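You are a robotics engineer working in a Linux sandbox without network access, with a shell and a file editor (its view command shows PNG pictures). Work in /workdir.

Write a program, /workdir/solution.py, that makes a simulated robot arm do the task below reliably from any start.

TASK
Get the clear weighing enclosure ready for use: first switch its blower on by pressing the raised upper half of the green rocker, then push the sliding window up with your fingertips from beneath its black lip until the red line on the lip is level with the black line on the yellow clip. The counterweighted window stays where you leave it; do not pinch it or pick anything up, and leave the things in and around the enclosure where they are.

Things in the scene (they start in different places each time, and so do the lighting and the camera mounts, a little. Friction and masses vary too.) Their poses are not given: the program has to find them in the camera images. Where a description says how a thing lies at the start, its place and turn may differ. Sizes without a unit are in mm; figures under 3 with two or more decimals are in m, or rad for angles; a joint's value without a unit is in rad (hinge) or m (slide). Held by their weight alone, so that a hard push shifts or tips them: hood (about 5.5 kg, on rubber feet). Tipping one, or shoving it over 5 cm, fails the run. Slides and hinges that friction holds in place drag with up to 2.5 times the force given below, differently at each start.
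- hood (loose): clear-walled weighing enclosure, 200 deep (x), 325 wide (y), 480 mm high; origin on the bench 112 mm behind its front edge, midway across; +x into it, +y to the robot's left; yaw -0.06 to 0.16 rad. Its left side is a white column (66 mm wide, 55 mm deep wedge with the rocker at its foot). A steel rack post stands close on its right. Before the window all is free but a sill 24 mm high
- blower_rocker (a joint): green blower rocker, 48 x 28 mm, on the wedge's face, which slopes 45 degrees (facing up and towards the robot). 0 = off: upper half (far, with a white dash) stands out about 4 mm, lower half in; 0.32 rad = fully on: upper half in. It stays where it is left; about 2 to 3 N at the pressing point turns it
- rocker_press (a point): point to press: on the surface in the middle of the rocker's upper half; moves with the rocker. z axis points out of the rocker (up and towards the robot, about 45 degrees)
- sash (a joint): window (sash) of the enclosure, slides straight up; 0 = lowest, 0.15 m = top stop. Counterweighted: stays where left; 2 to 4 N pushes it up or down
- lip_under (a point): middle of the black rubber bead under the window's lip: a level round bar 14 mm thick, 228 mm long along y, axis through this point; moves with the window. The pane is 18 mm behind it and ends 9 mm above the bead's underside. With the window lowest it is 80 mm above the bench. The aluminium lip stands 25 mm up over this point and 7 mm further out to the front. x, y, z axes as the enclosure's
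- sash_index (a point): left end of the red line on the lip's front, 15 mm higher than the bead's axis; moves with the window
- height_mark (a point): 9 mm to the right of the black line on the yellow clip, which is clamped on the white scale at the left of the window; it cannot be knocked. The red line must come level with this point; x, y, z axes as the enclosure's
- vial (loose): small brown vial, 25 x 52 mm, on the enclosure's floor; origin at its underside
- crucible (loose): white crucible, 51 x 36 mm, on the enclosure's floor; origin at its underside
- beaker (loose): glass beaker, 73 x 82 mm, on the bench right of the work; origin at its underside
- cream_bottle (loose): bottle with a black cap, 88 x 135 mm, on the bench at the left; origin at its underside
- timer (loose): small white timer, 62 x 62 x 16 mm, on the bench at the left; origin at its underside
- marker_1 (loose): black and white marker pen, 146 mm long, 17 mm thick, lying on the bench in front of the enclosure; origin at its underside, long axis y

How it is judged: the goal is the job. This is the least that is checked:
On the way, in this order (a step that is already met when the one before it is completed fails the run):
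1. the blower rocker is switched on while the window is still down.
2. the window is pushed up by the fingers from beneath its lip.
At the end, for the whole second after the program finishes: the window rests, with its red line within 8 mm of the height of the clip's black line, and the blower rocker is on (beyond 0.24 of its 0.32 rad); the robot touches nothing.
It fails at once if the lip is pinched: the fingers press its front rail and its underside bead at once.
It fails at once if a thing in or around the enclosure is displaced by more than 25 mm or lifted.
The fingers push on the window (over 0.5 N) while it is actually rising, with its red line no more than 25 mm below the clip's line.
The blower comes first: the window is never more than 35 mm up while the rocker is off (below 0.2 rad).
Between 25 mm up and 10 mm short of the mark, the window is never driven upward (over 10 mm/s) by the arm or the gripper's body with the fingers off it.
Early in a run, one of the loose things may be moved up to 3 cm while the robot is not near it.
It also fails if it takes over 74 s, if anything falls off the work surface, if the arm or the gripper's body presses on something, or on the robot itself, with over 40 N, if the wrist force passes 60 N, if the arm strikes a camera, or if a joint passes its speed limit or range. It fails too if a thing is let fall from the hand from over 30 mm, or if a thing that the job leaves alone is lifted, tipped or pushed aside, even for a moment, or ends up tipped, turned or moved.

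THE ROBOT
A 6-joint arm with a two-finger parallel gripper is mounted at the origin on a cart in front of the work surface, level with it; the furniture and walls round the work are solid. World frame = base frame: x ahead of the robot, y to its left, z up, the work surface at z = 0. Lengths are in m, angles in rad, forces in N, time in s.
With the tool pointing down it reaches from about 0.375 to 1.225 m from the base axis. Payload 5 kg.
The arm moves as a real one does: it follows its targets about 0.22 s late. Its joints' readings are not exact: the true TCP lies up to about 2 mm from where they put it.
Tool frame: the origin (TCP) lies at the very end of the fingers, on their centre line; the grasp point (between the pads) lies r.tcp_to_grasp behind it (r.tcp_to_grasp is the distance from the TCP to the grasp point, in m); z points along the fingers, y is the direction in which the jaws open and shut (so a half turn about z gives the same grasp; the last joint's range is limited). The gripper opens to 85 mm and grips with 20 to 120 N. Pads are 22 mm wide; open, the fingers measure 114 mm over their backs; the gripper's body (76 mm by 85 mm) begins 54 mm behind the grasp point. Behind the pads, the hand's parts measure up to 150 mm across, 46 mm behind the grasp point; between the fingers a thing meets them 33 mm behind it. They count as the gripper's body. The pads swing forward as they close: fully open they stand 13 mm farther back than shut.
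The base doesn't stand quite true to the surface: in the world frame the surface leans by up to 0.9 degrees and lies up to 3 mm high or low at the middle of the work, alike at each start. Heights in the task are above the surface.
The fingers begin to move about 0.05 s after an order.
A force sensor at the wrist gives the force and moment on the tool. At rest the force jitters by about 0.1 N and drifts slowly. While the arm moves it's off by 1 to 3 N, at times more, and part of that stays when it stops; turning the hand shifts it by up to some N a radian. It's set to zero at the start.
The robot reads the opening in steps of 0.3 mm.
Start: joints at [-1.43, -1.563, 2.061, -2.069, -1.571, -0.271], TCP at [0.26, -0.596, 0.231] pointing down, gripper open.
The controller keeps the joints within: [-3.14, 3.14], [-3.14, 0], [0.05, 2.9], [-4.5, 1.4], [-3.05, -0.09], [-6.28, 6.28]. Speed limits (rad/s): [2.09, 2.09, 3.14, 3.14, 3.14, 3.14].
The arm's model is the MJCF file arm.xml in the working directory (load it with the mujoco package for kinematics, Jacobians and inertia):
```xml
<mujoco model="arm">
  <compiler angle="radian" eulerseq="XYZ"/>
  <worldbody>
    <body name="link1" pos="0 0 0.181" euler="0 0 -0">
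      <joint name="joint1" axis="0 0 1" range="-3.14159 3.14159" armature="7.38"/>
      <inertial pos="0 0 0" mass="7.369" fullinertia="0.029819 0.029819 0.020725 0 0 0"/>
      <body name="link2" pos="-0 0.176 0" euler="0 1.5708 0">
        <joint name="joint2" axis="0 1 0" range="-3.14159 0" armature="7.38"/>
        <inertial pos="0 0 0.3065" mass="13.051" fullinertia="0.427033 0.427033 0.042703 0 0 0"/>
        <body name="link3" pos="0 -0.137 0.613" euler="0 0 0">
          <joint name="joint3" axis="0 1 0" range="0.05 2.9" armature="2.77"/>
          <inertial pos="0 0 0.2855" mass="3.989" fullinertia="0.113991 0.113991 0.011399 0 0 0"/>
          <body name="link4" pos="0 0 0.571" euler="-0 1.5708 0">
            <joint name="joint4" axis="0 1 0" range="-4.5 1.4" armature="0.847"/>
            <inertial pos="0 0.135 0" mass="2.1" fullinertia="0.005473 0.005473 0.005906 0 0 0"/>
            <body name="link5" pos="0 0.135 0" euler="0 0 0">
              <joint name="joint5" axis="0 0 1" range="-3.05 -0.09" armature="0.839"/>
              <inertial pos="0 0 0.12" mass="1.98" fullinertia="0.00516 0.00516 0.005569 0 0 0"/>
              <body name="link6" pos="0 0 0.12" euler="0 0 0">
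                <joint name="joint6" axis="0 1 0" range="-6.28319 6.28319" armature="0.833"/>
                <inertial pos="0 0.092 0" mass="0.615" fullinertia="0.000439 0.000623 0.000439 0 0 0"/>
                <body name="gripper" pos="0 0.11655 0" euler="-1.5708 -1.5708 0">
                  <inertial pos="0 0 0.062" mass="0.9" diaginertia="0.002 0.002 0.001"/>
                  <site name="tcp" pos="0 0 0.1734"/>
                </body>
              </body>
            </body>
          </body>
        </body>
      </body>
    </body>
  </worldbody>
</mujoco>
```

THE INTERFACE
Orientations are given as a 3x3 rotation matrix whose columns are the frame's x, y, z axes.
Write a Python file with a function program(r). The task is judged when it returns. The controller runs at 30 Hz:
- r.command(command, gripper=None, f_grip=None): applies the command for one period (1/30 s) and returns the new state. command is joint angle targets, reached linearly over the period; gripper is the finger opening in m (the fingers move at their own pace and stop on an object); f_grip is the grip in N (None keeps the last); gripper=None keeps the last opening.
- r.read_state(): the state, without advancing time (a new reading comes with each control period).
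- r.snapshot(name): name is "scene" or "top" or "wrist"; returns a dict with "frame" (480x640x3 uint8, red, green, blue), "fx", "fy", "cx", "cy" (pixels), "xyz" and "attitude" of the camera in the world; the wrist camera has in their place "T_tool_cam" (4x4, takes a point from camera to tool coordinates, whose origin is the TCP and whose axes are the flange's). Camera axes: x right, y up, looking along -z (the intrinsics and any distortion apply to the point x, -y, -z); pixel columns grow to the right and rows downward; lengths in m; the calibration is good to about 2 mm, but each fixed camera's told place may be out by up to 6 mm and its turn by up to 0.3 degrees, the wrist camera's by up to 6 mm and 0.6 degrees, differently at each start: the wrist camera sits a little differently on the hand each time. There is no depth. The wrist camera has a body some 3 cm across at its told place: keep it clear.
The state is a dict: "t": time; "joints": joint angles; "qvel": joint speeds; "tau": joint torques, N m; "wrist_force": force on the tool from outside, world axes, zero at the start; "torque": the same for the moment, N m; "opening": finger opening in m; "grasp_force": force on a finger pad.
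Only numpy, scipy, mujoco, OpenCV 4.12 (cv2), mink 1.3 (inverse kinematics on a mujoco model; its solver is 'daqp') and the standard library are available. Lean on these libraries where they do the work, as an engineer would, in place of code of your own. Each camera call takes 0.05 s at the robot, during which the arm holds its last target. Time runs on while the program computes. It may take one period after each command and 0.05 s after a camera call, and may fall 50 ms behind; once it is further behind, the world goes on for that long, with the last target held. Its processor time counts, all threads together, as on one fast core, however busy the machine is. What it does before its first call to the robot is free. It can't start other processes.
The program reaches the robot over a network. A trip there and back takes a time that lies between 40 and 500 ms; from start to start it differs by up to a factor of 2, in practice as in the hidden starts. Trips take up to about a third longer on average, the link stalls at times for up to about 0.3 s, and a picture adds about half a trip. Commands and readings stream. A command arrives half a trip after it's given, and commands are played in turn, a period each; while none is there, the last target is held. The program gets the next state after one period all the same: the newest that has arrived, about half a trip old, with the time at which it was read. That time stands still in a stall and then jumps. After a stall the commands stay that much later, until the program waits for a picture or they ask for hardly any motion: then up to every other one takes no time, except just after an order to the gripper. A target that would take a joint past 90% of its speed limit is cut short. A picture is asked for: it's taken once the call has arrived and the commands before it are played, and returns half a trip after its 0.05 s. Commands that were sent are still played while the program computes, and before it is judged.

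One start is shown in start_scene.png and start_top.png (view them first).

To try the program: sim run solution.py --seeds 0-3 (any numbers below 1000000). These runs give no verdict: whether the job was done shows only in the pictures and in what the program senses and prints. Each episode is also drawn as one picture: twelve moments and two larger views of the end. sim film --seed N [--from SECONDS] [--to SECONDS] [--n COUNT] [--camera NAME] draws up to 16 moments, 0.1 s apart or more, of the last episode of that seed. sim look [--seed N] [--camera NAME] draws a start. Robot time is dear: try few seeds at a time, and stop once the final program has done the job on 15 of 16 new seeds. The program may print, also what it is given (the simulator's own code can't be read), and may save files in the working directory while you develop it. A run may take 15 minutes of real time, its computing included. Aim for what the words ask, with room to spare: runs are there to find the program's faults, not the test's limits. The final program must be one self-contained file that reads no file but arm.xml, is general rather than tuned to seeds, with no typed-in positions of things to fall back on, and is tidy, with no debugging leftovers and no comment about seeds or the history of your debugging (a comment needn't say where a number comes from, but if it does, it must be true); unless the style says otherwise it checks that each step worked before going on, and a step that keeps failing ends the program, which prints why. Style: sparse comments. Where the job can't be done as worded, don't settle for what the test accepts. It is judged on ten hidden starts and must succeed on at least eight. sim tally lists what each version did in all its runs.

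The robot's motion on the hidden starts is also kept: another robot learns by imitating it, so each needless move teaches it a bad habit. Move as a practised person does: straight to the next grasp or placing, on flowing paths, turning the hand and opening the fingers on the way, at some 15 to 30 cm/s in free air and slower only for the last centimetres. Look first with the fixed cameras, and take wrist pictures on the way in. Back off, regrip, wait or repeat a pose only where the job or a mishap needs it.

View /workdir/start_scene.png

View /workdir/start_top.png

```bash
cd /workdir; ls -la; cat arm.xml | head -5; sim --help; sim run --help; sim look --help; sim film --help; nproc; python -V
```

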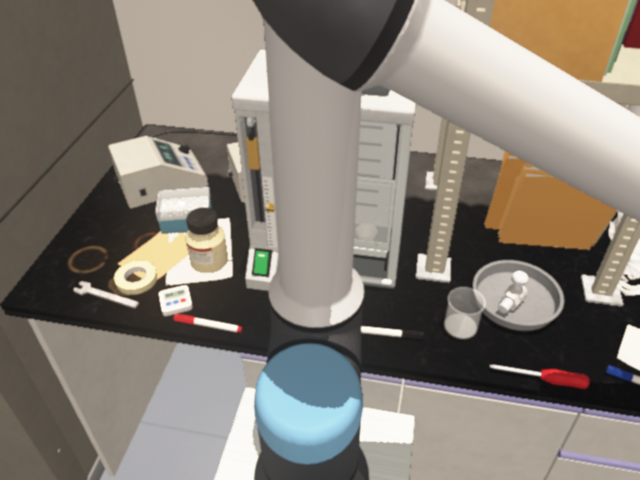

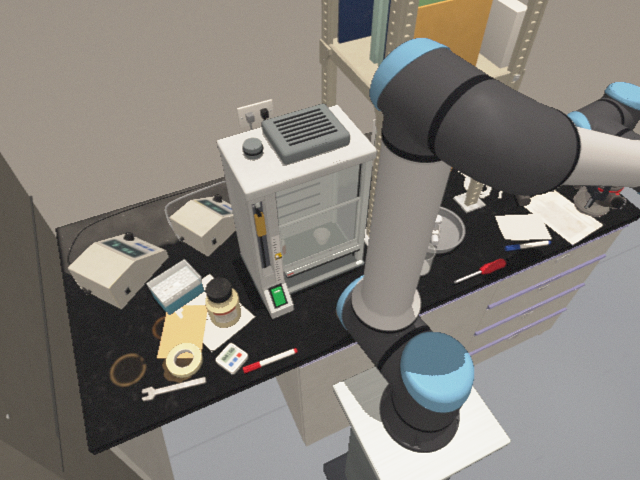

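```text
total 840
drwxr-xr-x  3 agent agent   4096 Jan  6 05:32 .
drwxr-xr-x 23 root  root    4096 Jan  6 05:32 ..
-rw-r--r--  1 agent agent   1916 Jan  1  1970 arm.xml
drwxr-xr-x  2 agent agent   4096 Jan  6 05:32 pics
-rw-r--r--  1 agent agent 335564 Jan  1  1970 start_scene.png
-rw-r--r--  1 agent agent 504991 Jan  1  1970 start_top.png
<mujoco model="arm">
  <compiler angle="radian" eulerseq="XYZ"/>
  <worldbody>
    <body name="link1" pos="0 0 0.181" euler="0 0 -0">
      <joint name="joint1" axis="0 0 1" range="-3.14159 3.14159" armature="7.38"/>
usage: sim [-h] {run,look,film,tally} ...

positional arguments:
  {run,look,film,tally}

options:
  -h, --help            show this help message and exit
usage: sim run [-h] [--seeds SEEDS] [--film] program

positional arguments:
  program

options:
  -h, --help     show this help message and exit
  --seeds SEEDS
  --film
usage: sim look [-h] [--seed SEED] [--camera CAMERA]

options:
  -h, --help       show this help message and exit
  --seed SEED
  --camera CAMERA
usage: sim film [-h] [--seed SEED] [--from START] [--to STOP] [--n N]
                [--camera CAMERA]

options:
  -h, --help       show this help message and exit
  --seed SEED
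  --from START
  --to STOP
  --n N
  --camera CAMERA
4
Python 3.13.15
```

```bash
cd /workdir; mkdir -p d; cat > grab.py <<'E'
import pickle,time,os,numpy as np
def program(r):
    o={}
    for n in ("scene","top","wrist"):
        o[n]=r.snapshot(n)
        print(n,{k:(np.round(v,4).tolist()) for k,v in o[n].items() if k!='frame'})
    o['s']=r.read_state(); print(o['s'],r.tcp_to_grasp,[a for a in dir(r) if a[0]!='_'])
    pickle.dump(o,open('d/g_%d.pkl'%(time.time()*1000),'wb'))
E
sim run grab.py --seeds 0-3; ls d pics; sim look --seed 5 --camera top
```

```text
seed 0: ran (1.67 s)
  peaks (forces smoothed over 0.04 s; joint_speed as a share of its limit): {'wrist_N': 0.03, 'joint_speed': 0.0}
  printed:
    scene {'fx': 583.1528, 'fy': 583.1528, 'cx': 320.6565, 'cy': 226.6283, 'xyz': [-0.4567, -0.1173, 0.9419], 'attitude': [[0.1481, 0.6516, -0.7439], [-0.9882, 0.0676, -0.1375], [-0.0393, 0.7555, 0.654]]}
    top {'fx': 481.1856, 'fy': 481.1856, 'cx': 316.7415, 'cy': 238.5923, 'xyz': [-0.2639, 0.403, 1.174], 'attitude': [[-0.4056, 0.7144, -0.5702], [-0.914, -0.3236, 0.2446], [-0.0098, 0.6204, 0.7842]]}
    wrist {'fx': 420.2939, 'fy': 420.2939, 'cx': 319.5324, 'cy': 237.6502, 'T_tool_cam': [[0.0001, 0.9499, 0.3126, 0.0794], [1.0, -0.0003, 0.0005, -0.0205], [0.0006, 0.3126, -0.9499, -0.1431], [0.0, 0.0, 0.0, 1.0]]}
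    {'t': 0.35, 'joints': array([-1.4299991 , -1.56330263,  2.06119126, -2.06880182, -1.57080183,
           -0.27100078]), 'qvel': array([ 4.68946167e-04, -2.25002899e-04, -6.45058872e-04,  2.68109521e-05,
            2.89551268e-04, -4.90939801e-04]), 'tau': array([-6.66218678e-01, -4.11997140e+01, -4.17263420e+01, -4.06450173e+00,
           -1.83236839e-02,  1.13958483e-01]), 'wrist_force': array([0.06463537, 0.16781951, 0.02497252]), 'torque': array([-0.00367417,  0.00463567,  0.00647849]), 'grasp_force': 0.0, 'opening': 0.085544} 0.0187 ['MotionError', 'command', 'read_state', 'snapshot', 'tcp_to_grasp']
seed 1: ran (1.67 s)
  peaks (forces smoothed over 0.04 s; joint_speed as a share of its limit): {'wrist_N': 0.03, 'joint_speed': 0.0}
  printed:
    scene {'fx': 583.1528, 'fy': 583.1528, 'cx': 320.6565, 'cy': 226.6283, 'xyz': [-0.4406, -0.099, 0.9449], 'attitude': [[0.174, 0.6391, -0.7491], [-0.9846, 0.0985, -0.1447], [-0.0187, 0.7628, 0.6464]]}
    top {'fx': 481.1856, 'fy': 481.1856, 'cx': 316.7415, 'cy': 238.5923, 'xyz': [-0.2641, 0.3923, 1.1694], 'attitude': [[-0.447, 0.7038, -0.5522], [-0.8941, -0.3709, 0.2511], [-0.0281, 0.6059, 0.795]]}
    wrist {'fx': 420.2939, 'fy': 420.2939, 'cx': 319.5324, 'cy': 237.6502, 'T_tool_cam': [[0.0001, 0.9499, 0.3126, 0.0794], [1.0, -0.0003, 0.0005, -0.0205], [0.0006, 0.3126, -0.9499, -0.1431], [0.0, 0.0, 0.0, 1.0]]}
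    {'t': 0.3417, 'joints': array([-1.4299961 , -1.56329919,  2.06118965, -2.06880296, -1.57080273,
           -0.27100084]), 'qvel': array([-0.00039319, -0.0010697 ,  0.00036927, -0.00026625,  0.00034805,
            0.00021598]), 'tau': array([ -0.63462691, -41.22541289, -41.6691995 ,  -4.11790554,
             0.05145646,  -0.04212833]), 'wrist_force': array([ 0.13060718, -0.11664522,  0.12389253]), 'torque': array([-0.00589351, -0.0007442 , -0.01077214]), 'grasp_force': 0.0, 'opening': 0.085544} 0.0187 ['MotionError', 'command', 'read_state', 'snapshot', 'tcp_to_grasp']
seed 2: ran (1.88 s)
  peaks (forces smoothed over 0.04 s; joint_speed as a share of its limit): {'wrist_N': 0.03, 'joint_speed': 0.0}
  printed:
    scene {'fx': 583.1528, 'fy': 583.1528, 'cx': 320.6565, 'cy': 226.6283, 'xyz': [-0.4614, -0.1177, 0.9505], 'attitude': [[0.1712, 0.6453, -0.7445], [-0.9851, 0.1016, -0.1385], [-0.0138, 0.7571, 0.6531]]}
    top {'fx': 481.1856, 'fy': 481.1856, 'cx': 316.7415, 'cy': 238.5923, 'xyz': [-0.2779, 0.3844, 1.1981], 'attitude': [[-0.4271, 0.7082, -0.5622], [-0.9036, -0.3575, 0.2361], [-0.0338, 0.6088, 0.7926]]}
    wrist {'fx': 420.2939, 'fy': 420.2939, 'cx': 319.5324, 'cy': 237.6502, 'T_tool_cam': [[0.0001, 0.9499, 0.3126, 0.0794], [1.0, -0.0003, 0.0005, -0.0204], [0.0006, 0.3126, -0.9499, -0.1431], [0.0, 0.0, 0.0, 1.0]]}
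    {'t': 0.5333, 'joints': array([-1.43000405, -1.56329982,  2.061194  , -2.06880102, -1.57079635,
           -0.27100272]), 'qvel': array([ 2.97413576e-04,  3.09698308e-04,  2.60647792e-04, -2.64183123e-04,
           -4.90565279e-05,  2.60942373e-04]), 'tau': array([-6.07595835e-01, -4.12186334e+01, -4.17711334e+01, -4.11325852e+00,
           -4.17942485e-02,  3.55136741e-02]), 'wrist_force': array([ 0.09719579, -0.02679512,  0.06474009]), 'torque': array([-0.00763651, -0.01105328,  0.01159158]), 'grasp_force': 0.0, 'opening': 0.085544} 0.0187 ['MotionError', 'command', 'read_state', 'snapshot', 'tcp_to_grasp']
seed 3: ran (1.79 s)
  peaks (forces smoothed over 0.04 s; joint_speed as a share of its limit): {'wrist_N': 0.03, 'joint_speed': 0.0}
  printed:
    scene {'fx': 583.1528, 'fy': 583.1528, 'cx': 320.6565, 'cy': 226.6283, 'xyz': [-0.4519, -0.1061, 0.9549], 'attitude': [[0.2046, 0.6349, -0.745], [-0.9788, 0.1381, -0.1511], [0.0069, 0.7601, 0.6497]]}
    top {'fx': 481.1856, 'fy': 481.1856, 'cx': 316.7415, 'cy': 238.5923, 'xyz': [-0.2626, 0.384, 1.1931], 'attitude': [[-0.4144, 0.7188, -0.5582], [-0.9099, -0.3395, 0.2384], [-0.0182, 0.6067, 0.7947]]}
    wrist {'fx': 420.2939, 'fy': 420.2939, 'cx': 319.5324, 'cy': 237.6502, 'T_tool_cam': [[0.0001, 0.9499, 0.3126, 0.0794], [1.0, -0.0003, 0.0005, -0.0205], [0.0006, 0.3126, -0.9499, -0.1431], [0.0, 0.0, 0.0, 1.0]]}
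    {'t': 0.4583, 'joints': array([-1.43000203, -1.56329973,  2.0612006 , -2.06881041, -1.57080397,
           -0.27099591]), 'qvel': array([ 0.00083181, -0.00019464, -0.00047907,  0.00050477,  0.00076692,
           -0.00052284]), 'tau': array([-6.84385030e-01, -4.11445017e+01, -4.17752115e+01, -4.15891159e+00,
            5.87986562e-02, -2.45582080e-02]), 'wrist_force': array([-0.02614638,  0.10723438, -0.02026864]), 'torque': array([ 0.00381883,  0.00397202, -0.0031176 ]), 'grasp_force': 0.0, 'opening': 0.085544} 0.0187 ['MotionError', 'command', 'read_state', 'snapshot', 'tcp_to_grasp']
4 run
d:
g_1799213594331.pkl
g_1799213594481.pkl
g_1799213594499.pkl
g_1799213594524.pkl

pics:
picture: /workdir/pics/look_1.png
```

```bash
cd /workdir; cat > v.py <<'E'
import pickle,glob,cv2,numpy as np
rows=[];full=[]
for f in sorted(glob.glob('d/g_*.pkl')):
    o=pickle.load(open(f,'rb'))
    a=cv2.resize(o['top']['frame'][110:350,200:400],None,fx=2.4,fy=2.4,interpolation=cv2.INTER_CUBIC)
    b=cv2.resize(o['scene']['frame'][80:320,220:420],None,fx=2.4,fy=2.4,interpolation=cv2.INTER_CUBIC)
    rows.append(np.vstack([a,b]));full.append(np.vstack([o['top']['frame'],o['scene']['frame']]))
cv2.imwrite('a.png',np.hstack(rows)[...,::-1]);cv2.imwrite('b.png',np.hstack(full)[...,::-1])
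cv2.imwrite('c.png',o['wrist']['frame'][...,::-1])
E
python v.py
```

View /workdir/a.png

View /workdir/b.png

View /workdir/c.png

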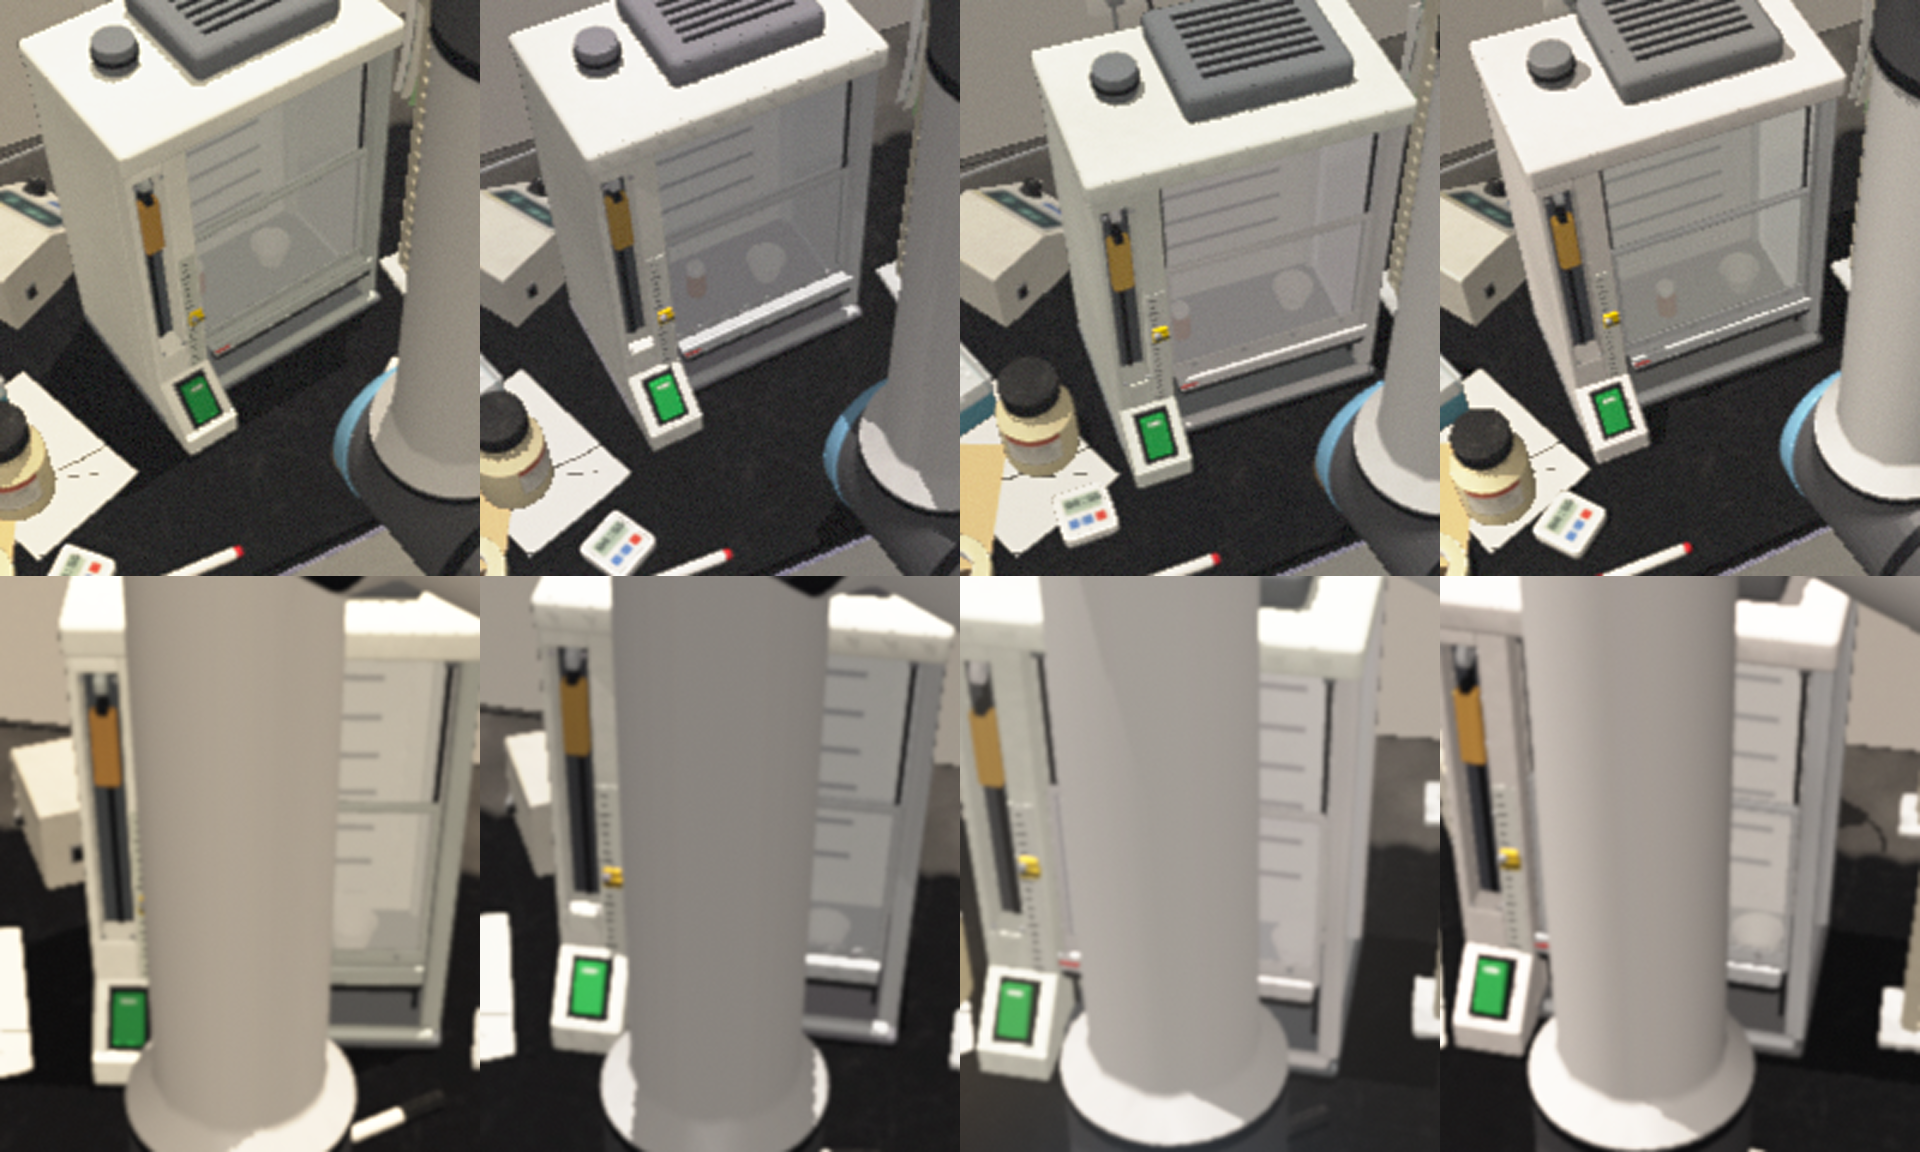

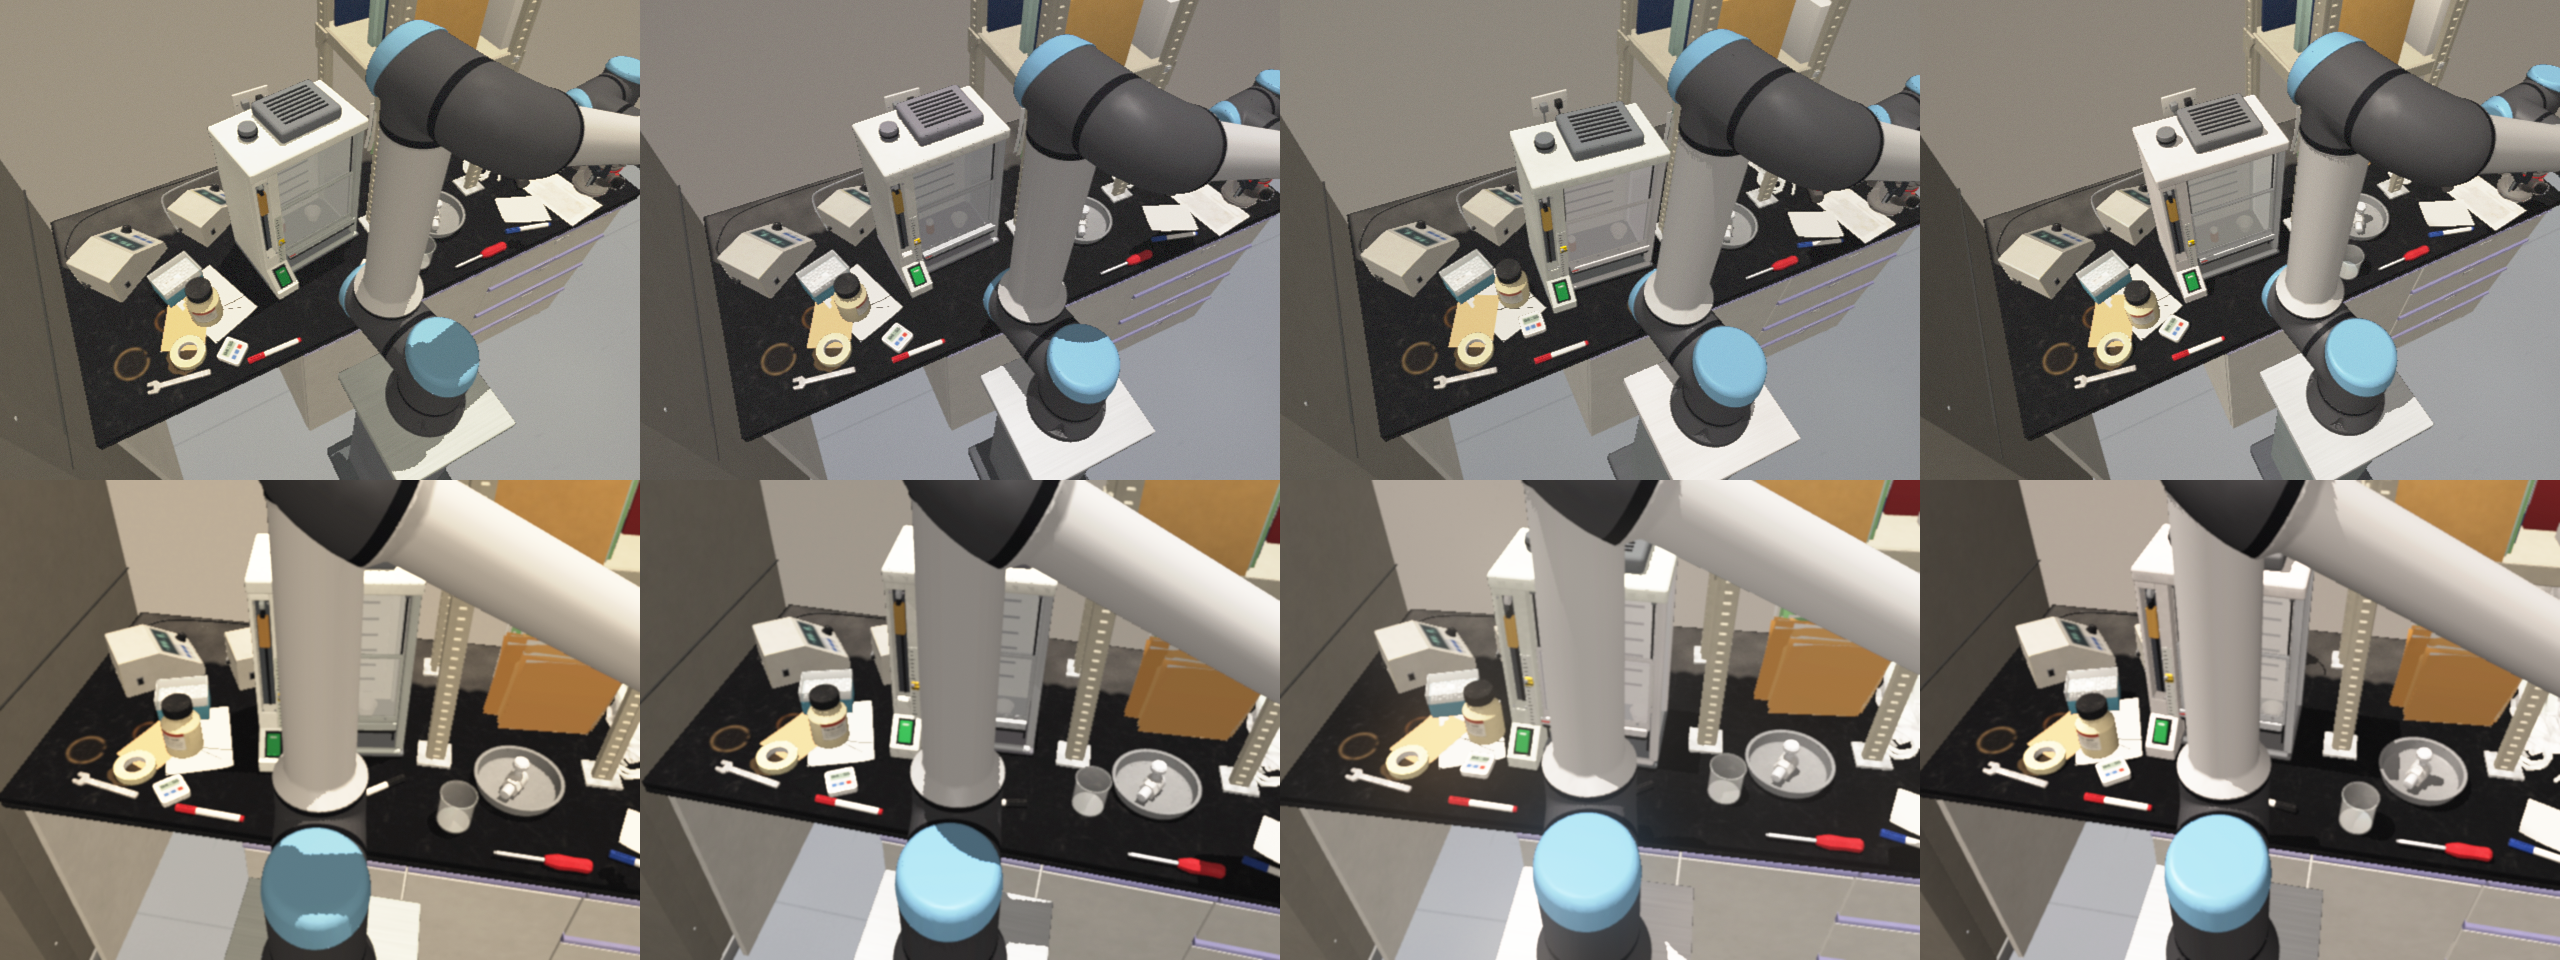

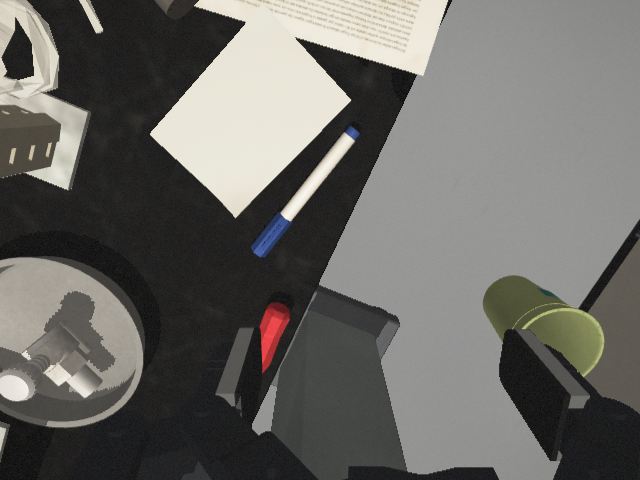

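```bash
cd /workdir; cat > t.py <<'E'
import pickle,glob,cv2,numpy as np
np.set_printoptions(precision=4,suppress=True)
def ray(c,u,v):
    d=np.array(c['attitude'])@np.array([(u-c['cx'])/c['fx'],-(v-c['cy'])/c['fy'],-1]);return np.array(c['xyz']),d/np.linalg.norm(d)
def tri(rs):
    A=sum(np.eye(3)-np.outer(d,d) for o,d in rs);b=sum((np.eye(3)-np.outer(d,d))@o for o,d in rs);p=np.linalg.solve(A,b)
    return p,[np.linalg.norm(np.cross(p-o,d)) for o,d in rs]
def atz(c,u,v,z):
    o,d=ray(c,u,v);return o+d*(z-o[2])/d[2]
if __name__=='__main__':
  for f in sorted(glob.glob('d/g_*.pkl')):
    o=pickle.load(open(f,'rb'));print(f,o['top']['xyz'])
    for nm,lo,hi in(('g',(50,120,70),(80,255,255)),('y',(21,150,130),(32,255,255))):
        rs=[]
        for n in('top','scene'):
            h=cv2.cvtColor(o[n]['frame'],cv2.COLOR_RGB2HSV);m=cv2.inRange(h,lo,hi)
            k,l,s,c=cv2.connectedComponentsWithStats(m)
            print(nm,n,[(s[i,4],c[i].round(1)) for i in range(1,k) if s[i,4]>4])
            if k>1:
                i=1+np.argmax(s[1:,4]);rs.append(ray(o[n],*c[i]))
        if len(rs)==2:print(tri(rs))
  fs=sorted(glob.glob('d/g_*.pkl'))
  for f,pts in zip(fs,[[(20,45),(122,160),(402,22)],[(30,40),(108,160),(407,45)],[(72,58),(125,190),(456,102)],[(30,48),(92,177),(405,72)]]):
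    o=pickle.load(open(f,'rb'))
    P=[atz(o['top'],200+(u+.5)/2.4-.5,110+(v+.5)/2.4-.5,0.48) for u,v in pts];print(np.array(P),np.linalg.norm(np.diff(P,axis=0),axis=1))
E
python t.py
```

```text
d/g_1799213594331.pkl [-0.2641  0.3923  1.1694]
g top [(np.int32(162), array([283.1, 276.4]))]
g scene [(np.int32(287), array([273.4, 264.6]))]
(array([0.4359, 0.1797, 0.0618]), [np.float64(0.0041891312276689735), np.float64(0.00418913122766896)])
y top [(np.int32(15), array([281.3, 240.3]))]
y scene []
d/g_1799213594481.pkl [-0.2626  0.384   1.1931]
g top [(np.int32(181), array([277.2, 275.4]))]
g scene [(np.int32(285), array([265.1, 251.8]))]
(array([0.4527, 0.2013, 0.0721]), [np.float64(0.0018802861303538797), np.float64(0.0018802861303538066)])
y top [(np.int32(16), array([277.2, 239.7]))]
y scene [(np.int32(26), array([275.8, 204.5]))]
(array([0.4823, 0.1794, 0.1872]), [np.float64(0.00254779857769702), np.float64(0.0025477985776972377)])
d/g_1799213594499.pkl [-0.2639  0.403   1.174 ]
g top [(np.int32(187), array([281.6, 291.4]))]
g scene [(np.int32(233), array([242.3, 261.4]))]
(array([0.4131, 0.2189, 0.0642]), [np.float64(0.002466538294522672), np.float64(0.0024665382945227845)])
y top [(np.int32(7), array([269.6, 217.3])), (np.int32(18), array([283.5, 247.5]))]
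y scene [(np.int32(28), array([249.6, 201. ]))]
(array([0.4425, 0.1918, 0.2105]), [np.float64(0.0024374870180810674), np.float64(0.0024374870180811086)])
d/g_1799213594524.pkl [-0.2779  0.3844  1.1981]
g top [(np.int32(175), array([271.6, 281.3]))]
g scene [(np.int32(266), array([240.8, 251.6]))]
(array([0.4383, 0.2274, 0.07  ]), [np.float64(0.005333446802035844), np.float64(0.005333446802035942)])
y top [(np.int32(16), array([271.1, 241.2]))]
y scene [(np.int32(24), array([249.7, 196.9]))]
(array([0.4666, 0.2016, 0.2048]), [np.float64(0.00542453101482671), np.float64(0.005424531014826864)])
[[ 0.5995  0.2502  0.48  ]
 [ 0.4174  0.222   0.48  ]
 [ 0.4606 -0.0733  0.48  ]] [0.1842 0.2985]
[[ 0.6334  0.2524  0.48  ]
 [ 0.4501  0.2381  0.48  ]
 [ 0.4717 -0.0663  0.48  ]] [0.1839 0.3051]
[[ 0.5927  0.2424  0.48  ]
 [ 0.4109  0.2536  0.48  ]
 [ 0.3918 -0.0513  0.48  ]] [0.1822 0.3055]
[[ 0.6264  0.2505  0.48  ]
 [ 0.4362  0.2549  0.48  ]
 [ 0.4304 -0.0508  0.48  ]] [0.1902 0.3058]
```

```bash
cd /workdir; cat > cm.py <<'E'
import mujoco,numpy as np,re
from scipy.spatial.transform import Rotation as Ro
np.set_printoptions(precision=3,suppress=True,linewidth=160)
x=open('arm.xml').read()
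def add(x,j,g): return re.sub(r'(<joint name="%s"[^>]*>)'%j,r'\1'+g,x)
C=lambda n,s,p,q='1 0 0 0',t='capsule':f'<geom name="{n}" type="{t}" size="{s}" pos="{p}" quat="{q}"/>'
Q='1 1 0 0'
x=add(x,'joint1',C('sh','0.085 0.08','0 0 -0.05'))
x=add(x,'joint2',C('ua0','0.085 0.08','0 -0.05 0',Q)+C('ua1','0.06 0.3','0 0 0.3'))
x=add(x,'joint3',C('fa0','0.06 0.065','0 0.08 0',Q)+C('fa1','0.045 0.28','0 0 0.29'))
x=add(x,'joint4',C('w1','0.048 0.08','0 0.05 0',Q))
x=add(x,'joint5',C('w2a','0.048 0.08','0 0 0.05')+C('w2b','0.048 0.038','0 0.028 0.12',Q))
x=add(x,'joint6',C('w3','0.046 0.02','0 0.097 0',Q,'cylinder'))
x=x.replace('<site name="tcp"',C('gb','0.038 0.043 0.05','0 0 0.05',t='box')+C('gk','0.02 0.064 0.022','0 0 0.095',t='box')+C('gl','0.018 0.04 0.012','0 0 0.125',t='box')+C('cam','0.025','0.0794 -0.0205 0.0303',t='sphere')+'<site name="tcp"')
x=x.replace('<worldbody>','<worldbody>'+C('bench','0.4 1.2 0.02','0.62 0 -0.02',t='box')+C('cart','0.17 0.17 0.02','0 0 -0.02',t='box')+C('base','0.095 0.05','0 0 0.05',t='cylinder')
 +'<body name="hood" mocap="true" pos="0.56 0.09 0">'+C('hood','0.09 0.1625 0.22','0.01 0 0.22',t='box')+C('col','0.02 0.033 0.22','-0.085 0.13 0.22',t='box')+C('wedge','0.03 0.033 0.03','-0.125 0.13 0.03',t='box')+C('roof','0.105 0.1625 0.02','-0.005 0 0.43',t='box')+'</body>'
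 +C('beaker','0.06 0.042','0.37 -0.27 0.042',t='cylinder')+C('post','0.02 0.02 0.5','0.51 -0.17 0.5',t='box')+C('bottle','0.07 0.068','0.44 0.36 0.068',t='cylinder'))
m=mujoco.MjModel.from_xml_string(x);d=mujoco.MjData(m)
lo,hi=m.jnt_range.T
Q0=np.array([-1.43,-1.563,2.061,-2.069,-1.571,-0.271])
def fk(q):
    d.qpos[:]=q;mujoco.mj_kinematics(m,d);mujoco.mj_comPos(m,d);return d.site_xpos[0].copy(),d.site_xmat[0].reshape(3,3).copy()
def ik(p,R,q):
    q=q.copy();J=np.zeros((6,6))
    for i in range(150):
        a,b=fk(q);e=np.r_[p-a,Ro.from_matrix(R@b.T).as_rotvec()]
        if np.linalg.norm(e)<1e-5:return q
        mujoco.mj_jacSite(m,d,J[:3],J[3:],0);dq=J.T@np.linalg.solve(J@J.T+1e-4*np.eye(6),e)
        q=np.clip(q+dq*min(1,.3/abs(dq).max()),lo,hi)
pairs=[(a,b) for a in 'w1 w2a w2b w3 gb gk gl cam'.split() for b in 'sh ua0 ua1 base bench cart hood col wedge roof beaker post bottle'.split()]+[(a,'fa1') for a in 'w3 gb cam gk'.split()]+[('fa1',b) for b in 'sh base ua0 roof hood post'.split()]+[(a,b) for a in('ua0','ua1','fa0') for b in ('roof','post','hood')]
def clear(q,skip=()):
    fk(q);return sorted((round(mujoco.mj_geomDistance(m,d,m.geom(a).id,m.geom(b).id,.3,None),3),a,b) for a,b in pairs if (a,b) not in skip and a not in skip)
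def att(pitch,yaw,roll=0):
    R=np.array([[0,0,1.],[0,-1,0],[1,0,0]])
    return Ro.from_euler('ZYX',[yaw,pitch,roll],degrees=True).as_matrix()@R
if __name__=='__main__':
  print(fk(Q0))
  for y in(0.0,0.06):
   for pitch in(0,10,20,30,40,50):
    for yaw in(-60,-45,-30,0,20,35,45,55,65):
        best=None
        for q0 in (Q0,np.array([0,-1.5,2.5,-2.5,-1.5,0]),np.array([-1.2,-1.2,2.5,-1,-.5,0]),np.array([-1.2,-1.2,2.5,-4,-.5,0]),np.array([.3,-1.5,2.5,-1,-2.6,0])):
            q=ik(np.array([.475,y,.058]),att(pitch,yaw),q0)
            if q is None:continue
            c=clear(q,('gl',))
            if best is None or c[0][0]>best[1][0][0]:best=q,c[:3]
        if best and best[1][0][0]>-.01:print(y,pitch,yaw,*best)
E
python cm.py
```

```text
(array([ 0.26 , -0.596,  0.231]), array([[ 0.4  , -0.916, -0.   ],
       [-0.916, -0.4  , -0.   ],
       [ 0.   ,  0.   , -1.   ]]))
0.0 0 35 [-1.255 -1.185  2.754 -1.568 -0.295 -3.142] [(0.0, 'w2a', 'bench'), (0.01, 'w2b', 'bench'), (0.012, 'w3', 'bench')]
0.0 0 45 [-1.189 -1.174  2.65  -1.476 -0.403 -3.142] [(0.0, 'w2a', 'bench'), (0.009, 'gk', 'hood'), (0.009, 'w2b', 'beaker')]
0.0 10 35 [-1.236 -1.35   2.86  -2.084 -0.326 -2.592] [(0.015, 'gk', 'hood'), (0.029, 'w2a', 'ua0'), (0.029, 'w2a', 'ua1')]
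0.0 10 45 [-1.175 -1.346  2.733 -1.822 -0.425 -2.741] [(0.004, 'gk', 'hood'), (0.009, 'w2a', 'beaker'), (0.012, 'w2b', 'beaker')]
0.0 20 45 [-1.133 -1.473  2.784 -2.13  -0.487 -2.385] [(-0.002, 'gk', 'hood'), (0.0, 'gk', 'post'), (0.014, 'gb', 'hood')]
0.0 30 45 [-1.064 -1.565  2.801 -2.362 -0.587 -2.091] [(-0.009, 'gk', 'hood'), (0.0, 'gb', 'bench'), (0.006, 'gb', 'hood')]
0.0 40 -30 [-0.236 -1.028  2.859 -4.253 -1.79   0.188] [(-0.001, 'gk', 'hood'), (0.011, 'gb', 'hood'), (0.02, 'cam', 'hood')]
0.0 40 35 [-0.986 -1.604  2.875 -2.811 -0.699 -1.611] [(-0.007, 'gk', 'hood'), (0.003, 'w2a', 'ua0'), (0.006, 'gb', 'hood')]
0.0 50 -30 [-0.272 -1.319  2.835 -3.77  -1.732  0.194] [(-0.009, 'gk', 'hood'), (-0.003, 'cam', 'hood'), (-0.001, 'gb', 'hood')]
0.06 0 35 [-1.153 -1.179  2.821 -1.642 -0.193 -3.142] [(0.0, 'w2a', 'bench'), (0.01, 'w2b', 'bench'), (0.012, 'w3', 'bench')]
0.06 0 45 [-1.097 -1.184  2.718 -1.534 -0.311 -3.142] [(-0.0, 'gk', 'hood'), (0.0, 'w2a', 'bench'), (0.01, 'w2b', 'bench')]
0.06 10 45 [-1.08  -1.35   2.82  -2.016 -0.341 -2.622] [(-0.003, 'gk', 'hood'), (0.0, 'gb', 'bench'), (0.021, 'gb', 'hood')]
0.06 20 -45 [ 0.253 -0.757  2.646 -4.409 -2.514  0.526] [(-0.008, 'gk', 'hood'), (-0.006, 'w2a', 'bench'), (0.006, 'gb', 'wedge')]
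0.06 20 45 [-1.031 -1.443  2.871 -2.41  -0.424 -2.203] [(-0.008, 'gk', 'hood'), (0.0, 'gb', 'hood'), (0.014, 'w2a', 'ua0')]
0.06 40 -30 [-0.01  -1.08   2.811 -4.107 -1.956  0.348] [(-0.001, 'gk', 'hood'), (0.0, 'gb', 'col'), (0.0, 'gk', 'wedge')]
0.06 50 -30 [-0.068 -1.327  2.795 -3.684 -1.858  0.359] [(-0.009, 'gk', 'hood'), (-0.003, 'cam', 'hood'), (-0.001, 'gb', 'hood')]
```

```bash
cd /workdir; cat > t2.py <<'E'
from t import *
fs=sorted(glob.glob('d/g_*.pkl'))
for f,b,r in zip(fs,[(456,343),(450,326),(445,313),(439,345)],[(435,272),(434,271),(425,260),(420,264)]):
    o=pickle.load(open(f,'rb'));s=o['scene']
    print('beaker',atz(s,*b,0),'post',atz(s,*r,0.005))
s=pickle.load(open(fs[0],'rb'))
print('edge',atz(s['scene'],0,323,0),atz(s['scene'],640,420,0),atz(s['top'],98,443,0),'cart',[atz(s['top'],*p,0) for p in((340,372),(514,422))])
print('tray',atz(s['scene'],520,305,0.01),'bottle',atz(s['scene'],183,268,0))
for f,pts in zip(fs,[[(20,45),(122,160),(402,22)],[(30,40),(108,160),(407,45)],[(72,58),(125,190),(456,102)],[(30,48),(92,177),(405,72)]]):
    o=pickle.load(open(f,'rb'))
    P=[atz(o['top'],200+(u+.5)/2.4-.5,110+(v+.5)/2.4-.5,0.44) for u,v in pts];print(np.array(P),np.linalg.norm(np.diff(P,axis=0),axis=1))
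E
python t2.py
python - <<'E'
s=open('/workdir/cm.py').read()
a=s.index("x=x.replace('<site name");b=s.index("x=x.replace('<worldbody>'")
s=s[:a]+'''T=0.1734
FT=lambda n,r,a,b:f'<geom name="{n}" type="capsule" size="{r}" fromto="{a[0]} {a[1]} {T+a[2]} {b[0]} {b[1]} {T+b[2]}"/>'
x=x.replace('<site name="tcp"',C('gb','0.04 0.011','0 0 0.05')+FT('gk',.013,(0,.052,-.088),(0,-.052,-.088))+FT('gl',.011,(0,.052,-.088),(0,.022,-.04))+FT('gr',.011,(0,-.052,-.088),(0,-.022,-.04))+C('cam','0.025','0.0794 -0.0205 0.0303',t='sphere')+'<site name="tcp"')
'''+s[b:s.index("if __name__")]
s=s.replace("gk gl cam'","gk gl gr cam'")
s=s.replace("C('hood','0.09 0.1625 0.22','0.01 0 0.22',t='box')","C('hood','0.09 0.1625 0.22','0.01 0 0.22',t='box')")
s=s.replace("C('beaker','0.06 0.042','0.37 -0.27 0.042',t='cylinder')","FT('beaker',.06,(0.36,-.275,-T-.1),(0.36,-.275,-T+.04))").replace("C('bench','0.4 1.2 0.02','0.62 0 -0.02',t='box')","'<geom name=\"bench\" type=\"plane\" size=\"1 1 1\"/>'").replace("bench cart","bench")
open('/workdir/cm.py','w').write(s)
E
cat > s1.py <<'E'
from cm import *
for pitch in(20,30,40,50,60):
  for yaw in(-30,-15,0,15,30,45,60):
        best=None
        for q0 in (Q0,np.array([0,-1.5,2.5,-2.5,-1.5,0]),np.array([-1.2,-1.2,2.5,-1,-.5,0]),np.array([-.5,-1.2,2.5,-4,-1,0])):
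            q=ik(np.array([.435,.215,.075]),att(pitch,yaw),q0)
            if q is None:continue
            c=clear(q,[(a,'wedge') for a in('gl','gr')])
            if best is None or c[0][0]>best[1][0][0]:best=q,c[:3]
        if best:print(pitch,yaw,*best)
E
python s1.py
```

```text
beaker [ 0.3384 -0.2207 -0.    ] post [ 0.5313 -0.1732  0.005 ]
beaker [ 0.3858 -0.216  -0.    ] post [ 0.5388 -0.1729  0.005 ]
beaker [ 0.3693 -0.2186  0.    ] post [ 0.5187 -0.1748  0.005 ]
beaker [ 0.2996 -0.214   0.    ] post [ 0.5221 -0.1658  0.005 ]
edge [0.2386 0.7313 0.    ] [ 0.2165 -0.5427  0.    ] [0.2493 0.7443 0.    ] cart [array([0.1427, 0.1601, 0.    ]), array([-0.1506, -0.1445,  0.    ])]
tray [ 0.454  -0.3529  0.01  ] bottle [0.459  0.4034 0.    ]
[[ 0.6496  0.2419  0.44  ]
 [ 0.457   0.2122  0.44  ]
 [ 0.5027 -0.1004  0.44  ]] [0.1949 0.3158]
[[ 0.6837  0.245   0.44  ]
 [ 0.4901  0.2299  0.44  ]
 [ 0.5129 -0.0915  0.44  ]] [0.1942 0.3222]
[[ 0.6421  0.2332  0.44  ]
 [ 0.4498  0.245   0.44  ]
 [ 0.4295 -0.0775  0.44  ]] [0.1927 0.3231]
[[ 0.6767  0.243   0.44  ]
 [ 0.476   0.2477  0.44  ]
 [ 0.4698 -0.0751  0.44  ]] [0.2008 0.3229]
20 -30 [ 0.61  -0.851  2.63  -4.211 -2.589  0.631] [(-0.006, 'gk', 'bottle'), (-0.004, 'gr', 'bottle'), (0.012, 'w2a', 'bench')]
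20 0 [ 0.222 -0.568  2.805  1.261 -1.779  0.077] [(-0.044, 'fa1', 'roof'), (-0.014, 'fa1', 'hood'), (-0.014, 'w2a', 'bench')]
30 -30 [ 0.557 -1.055  2.68  -3.879 -2.44   0.753] [(-0.006, 'gk', 'bottle'), (-0.004, 'gr', 'bottle'), (0.021, 'gb', 'bottle')]
30 -15 [ 0.431 -0.945  2.762 -4.315 -2.157  0.393] [(0.016, 'gk', 'bottle'), (0.018, 'gr', 'bottle'), (0.037, 'gr', 'col')]
40 -30 [ 0.489 -1.254  2.693 -3.574 -2.278  0.799] [(-0.007, 'gk', 'bottle'), (-0.005, 'gr', 'bottle'), (0.02, 'gb', 'bottle')]
40 -15 [ 0.371 -1.186  2.778 -3.929 -2.041  0.441] [(0.013, 'gk', 'bottle'), (0.015, 'gr', 'bottle'), (0.033, 'gr', 'col')]
40 0 [ 0.178 -1.12   2.862 -4.178 -1.707  0.115] [(0.021, 'w2a', 'ua0'), (0.035, 'gk', 'bottle'), (0.037, 'gr', 'bottle')]
40 60 [-0.496 -1.645  2.859 -2.817 -0.699 -1.527] [(0.008, 'gl', 'col'), (0.012, 'w2a', 'ua0'), (0.021, 'gk', 'hood')]
50 -30 [ 0.409 -1.421  2.681 -3.294 -2.113  0.801] [(-0.004, 'gk', 'bottle'), (-0.002, 'gr', 'bottle'), (0.012, 'cam', 'col')]
50 -15 [ 0.307 -1.404  2.758 -3.54  -1.924  0.455] [(0.01, 'gk', 'bottle'), (0.012, 'gr', 'bottle'), (0.02, 'cam', 'col')]
50 0 [ 0.155 -1.403  2.826 -3.686 -1.67   0.119] [(0.026, 'cam', 'col'), (0.029, 'gk', 'bottle'), (0.031, 'gr', 'bottle')]
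50 15 [-0.029 -1.434  2.877 -3.691 -1.386 -0.225] [(0.002, 'w2a', 'ua0'), (0.021, 'w2a', 'ua1'), (0.024, 'w1', 'sh')]
50 30 [-0.201 -1.521  2.895 -3.506 -1.131 -0.596] [(-0.011, 'w2a', 'ua0'), (0.007, 'w2a', 'ua1'), (0.011, 'w1', 'sh')]
50 45 [-0.319 -1.64   2.868 -3.16  -0.959 -0.989] [(0.004, 'w2a', 'ua0'), (0.012, 'gl', 'col'), (0.018, 'w2a', 'ua1')]
50 60 [-0.371 -1.709  2.798 -2.787 -0.882 -1.373] [(0.004, 'gl', 'col'), (0.015, 'gk', 'hood'), (0.017, 'gl', 'hood')]
60 -30 [ 0.324 -1.543  2.649 -3.042 -1.955  0.776] [(-0.013, 'cam', 'col'), (0.005, 'gk', 'bottle'), (0.006, 'gr', 'bottle')]
60 -15 [ 0.243 -1.557  2.71  -3.192 -1.815  0.447] [(-0.008, 'cam', 'col'), (0.012, 'gk', 'bottle'), (0.014, 'gr', 'bottle')]
60 0 [ 0.135 -1.581  2.759 -3.268 -1.638  0.117] [(-0.002, 'cam', 'col'), (0.023, 'cam', 'hood'), (0.025, 'gk', 'bottle')]
60 15 [ 0.012 -1.621  2.791 -3.251 -1.447 -0.218] [(0.003, 'cam', 'col'), (0.023, 'gl', 'col'), (0.028, 'cam', 'hood')]
60 30 [-0.104 -1.671  2.797 -3.135 -1.273 -0.561] [(0.008, 'cam', 'col'), (0.015, 'gl', 'col'), (0.029, 'gb', 'col')]
60 45 [-0.192 -1.715  2.776 -2.944 -1.143 -0.91 ] [(0.008, 'gl', 'col'), (0.011, 'cam', 'col'), (0.021, 'gb', 'col')]
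60 60 [-0.243 -1.734  2.728 -2.724 -1.07  -1.249] [(-0.001, 'gl', 'col'), (0.009, 'gk', 'hood'), (0.011, 'gl', 'hood')]
```

```bash
cd /workdir; python - <<'E'
s=open('/workdir/cm.py').read()
s=s.replace("FT('beaker',.06,(0.36,-.275,-T-.1),(0.36,-.275,-T+.04))","C('beaker','0.1 0.05 0.042','0.345 -0.215 0.042',t='box')")
s=s.replace("C('bottle','0.07 0.068','0.44 0.36 0.068',t='cylinder')","C('bottle','0.06 0.068','0.45 0.38 0.068',t='cylinder')")
s=s.replace("'0.51 -0.17 0.5'","'0.525 -0.172 0.5'")
s=s.replace("""C('hood','0.09 0.1625 0.22','0.01 0 0.22',t='box')""","""C('hood','0.09 0.1625 0.175','0.0 0 0.265',t='box')""")
open('/workdir/cm.py','w').write(s)
E
cat > s2.py <<'E'
from cm import *
for X in (0.455,0.5):
 d.mocap_pos[0]=[X+.083,.075,0]
 for y in(-.03,0.03,0.08):
  for pitch,yaw in [(10,30),(10,35),(10,40),(15,35),(15,40),(20,40),(20,45),(25,-35),(25,-45),(30,-25),(30,-35),(35,-25),(35,-35),(40,-15),(40,-25),(45,0),(45,-15)]:
        best=None
        for q0 in (Q0,np.array([0,-1.,2.5,-4,-2,0]),np.array([-1.2,-1.2,2.5,-2,-.5,-2])):
            q=ik(np.array([X+.008,y,.06]),att(pitch,yaw),q0)
            if q is None:continue
            c=clear(q)
            if best is None or c[0][0]>best[1][0][0]:best=q,c[:4]
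        if best and best[1][0][0]>-0.005:print(X,y,pitch,yaw,*best)
E
python s2.py
```

```text
0.455 -0.03 20 40 [-1.24  -1.512  2.808 -2.087 -0.502 -2.416] [(-0.0, 'w3', 'beaker'), (0.001, 'gl', 'hood'), (0.005, 'w2b', 'beaker'), (0.018, 'gb', 'beaker')]
0.455 0.03 15 40 [-1.186 -1.459  2.88  -2.136 -0.406 -2.468] [(-0.004, 'w2a', 'beaker'), (0.005, 'gk', 'hood'), (0.005, 'gl', 'hood'), (0.005, 'w2b', 'beaker')]
0.455 0.03 20 40 [-1.155 -1.516  2.899 -2.3   -0.445 -2.274] [(-0.0, 'gl', 'hood'), (0.002, 'gk', 'hood'), (0.002, 'w2a', 'ua0'), (0.004, 'w2a', 'ua1')]
0.455 0.08 35 -25 [ 0.026 -0.922  2.836 -4.391 -1.944  0.278] [(-0.002, 'gr', 'hood'), (0.007, 'gk', 'col'), (0.009, 'gr', 'col'), (0.014, 'gl', 'hood')]
0.455 0.08 40 -15 [-0.154 -0.989  2.899 -4.35  -1.653  0.069] [(-0.001, 'gr', 'hood'), (0.004, 'w2a', 'ua0'), (0.01, 'gl', 'hood'), (0.011, 'cam', 'hood')]
0.455 0.08 45 -15 [-0.162 -1.168  2.889 -4.074 -1.641  0.071] [(-0.004, 'gr', 'hood'), (-0.002, 'cam', 'hood'), (0.003, 'w2a', 'ua0'), (0.007, 'gl', 'hood')]
0.5 -0.03 20 40 [-1.101 -1.388  2.774 -2.4   -0.415 -2.168] [(-0.0, 'w3', 'beaker'), (0.001, 'gl', 'hood'), (0.005, 'w2b', 'beaker'), (0.018, 'gb', 'beaker')]
0.5 -0.03 35 -25 [-0.38  -0.901  2.837 -4.466 -1.617  0.032] [(-0.002, 'gr', 'hood'), (0.014, 'gl', 'hood'), (0.015, 'gk', 'hood'), (0.016, 'cam', 'hood')]
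0.5 -0.03 40 -15 [-0.538 -1.021  2.878 -4.281 -1.36  -0.18 ] [(-0.001, 'gr', 'hood'), (0.01, 'gl', 'hood'), (0.011, 'cam', 'hood'), (0.014, 'w2a', 'ua0')]
0.5 -0.03 45 0 [-0.707 -1.246  2.889 -3.864 -1.094 -0.543] [(-0.002, 'w2a', 'ua0'), (0.002, 'gl', 'hood'), (0.002, 'gr', 'hood'), (0.005, 'cam', 'hood')]
0.5 -0.03 45 -15 [-0.52  -1.188  2.86  -4.011 -1.389 -0.185] [(-0.004, 'gr', 'hood'), (-0.002, 'cam', 'hood'), (0.007, 'gl', 'hood'), (0.018, 'w2a', 'ua0')]
0.5 0.03 15 40 [-1.029 -1.269  2.85  -2.627 -0.304 -2.117] [(-0.001, 'w2a', 'beaker'), (0.005, 'gk', 'hood'), (0.005, 'gl', 'hood'), (0.005, 'w2b', 'beaker')]
0.5 0.03 20 40 [-1.002 -1.292  2.86  -2.798 -0.371 -1.934] [(-0.0, 'gl', 'hood'), (0.002, 'gk', 'hood'), (0.012, 'w2a', 'ua0'), (0.021, 'gr', 'hood')]
0.5 0.03 35 -25 [-0.155 -0.942  2.801 -4.37  -1.8    0.164] [(-0.002, 'gr', 'hood'), (0.014, 'gl', 'hood'), (0.015, 'gk', 'hood'), (0.016, 'cam', 'hood')]
0.5 0.03 40 -15 [-0.315 -1.037  2.85  -4.256 -1.53  -0.034] [(-0.001, 'gr', 'hood'), (0.01, 'gl', 'hood'), (0.011, 'cam', 'hood'), (0.024, 'gk', 'hood')]
0.5 0.03 45 0 [-0.51  -1.208  2.881 -3.961 -1.219 -0.376] [(0.002, 'gl', 'hood'), (0.002, 'gr', 'hood'), (0.005, 'cam', 'hood'), (0.005, 'w2a', 'ua0')]
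0.5 0.03 45 -15 [-0.311 -1.187  2.836 -4.005 -1.536 -0.035] [(-0.004, 'gr', 'hood'), (-0.002, 'cam', 'hood'), (0.007, 'gl', 'hood'), (0.019, 'gk', 'hood')]
0.5 0.08 30 -25 [ 0.043 -0.867  2.747 -4.446 -1.981  0.254] [(0.001, 'gr', 'hood'), (0.008, 'gk', 'col'), (0.01, 'gr', 'col'), (0.017, 'gl', 'hood')]
0.5 0.08 35 -25 [ 0.022 -0.981  2.76  -4.258 -1.941  0.276] [(-0.002, 'gr', 'hood'), (0.007, 'gk', 'col'), (0.009, 'gr', 'col'), (0.014, 'gl', 'hood')]
0.5 0.08 40 -15 [-0.129 -1.063  2.814 -4.19  -1.673  0.086] [(-0.001, 'gr', 'hood'), (0.01, 'gl', 'hood'), (0.011, 'cam', 'hood'), (0.02, 'gk', 'col')]
0.5 0.08 45 0 [-0.331 -1.195  2.856 -3.99  -1.339 -0.238] [(0.002, 'gl', 'hood'), (0.002, 'gr', 'hood'), (0.005, 'cam', 'hood'), (0.02, 'w2a', 'ua0')]
0.5 0.08 45 -15 [-0.136 -1.194  2.803 -3.961 -1.659  0.089] [(-0.004, 'gr', 'hood'), (-0.002, 'cam', 'hood'), (0.007, 'gl', 'hood'), (0.018, 'gk', 'col')]
```

```bash
cd /workdir; cat > s3.py <<'E'
from cm import *
d.mocap_pos[0]=[.585,.07,0]
q=np.array([0,-1.3,2.7,-3.7,-1.6,0.]);W=[Q0]
W.append(ik(np.array([.33,-.22,.24]),att(65,-55,0),np.array([-1,-1.7,2.7,-3,-1.6,0.])))
for p,a in [((.38,.14,.22),(55,0,0)),((.405,.2,.125),(50,-5,0)),((.39,.12,.15),(45,-10,0)),((.39,.12,.16),(45,-10,-90)),((.39,.12,.16),(42,-10,-180)),((.405,.2,.125),(45,-5,-180)),((.44,.08,.09),(35,-22,-180)),((.42,.03,.13),(45,5,-180))]:
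    q=W[-1].copy()
    if a[2]:q[5]=np.radians(a[2])
    W.append(ik(np.array(p),att(*a),q));print(W[-1],clear(W[-1])[:3])
for a,b in zip(W,W[1:]):
    print(min(clear(a+(b-a)*s)[0] for s in np.linspace(0,1,30)))
print(np.round(W,4).tolist())
open('W.txt','w').write(str(np.round(W,4).tolist()))
E
python s3.py
```

```text
[-0.169 -2.368  2.764 -2.57  -1.474 -0.139] [(0.066, 'w1', 'sh'), (0.069, 'w2a', 'ua0'), (0.072, 'fa1', 'sh')]
[ 0.178 -1.704  2.836 -3.384 -1.74   0.205] [(0.022, 'w2a', 'ua0'), (0.038, 'w2a', 'ua1'), (0.039, 'w1', 'sh')]
None [(0.3, 'cam', 'base'), (0.3, 'cam', 'beaker'), (0.3, 'cam', 'bench')]
Traceback (most recent call last):
  File "/workdir/s3.py", line 6, in <module>
    q=W[-1].copy()
      ^^^^^^^^^^
AttributeError: 'NoneType' object has no attribute 'copy'
```

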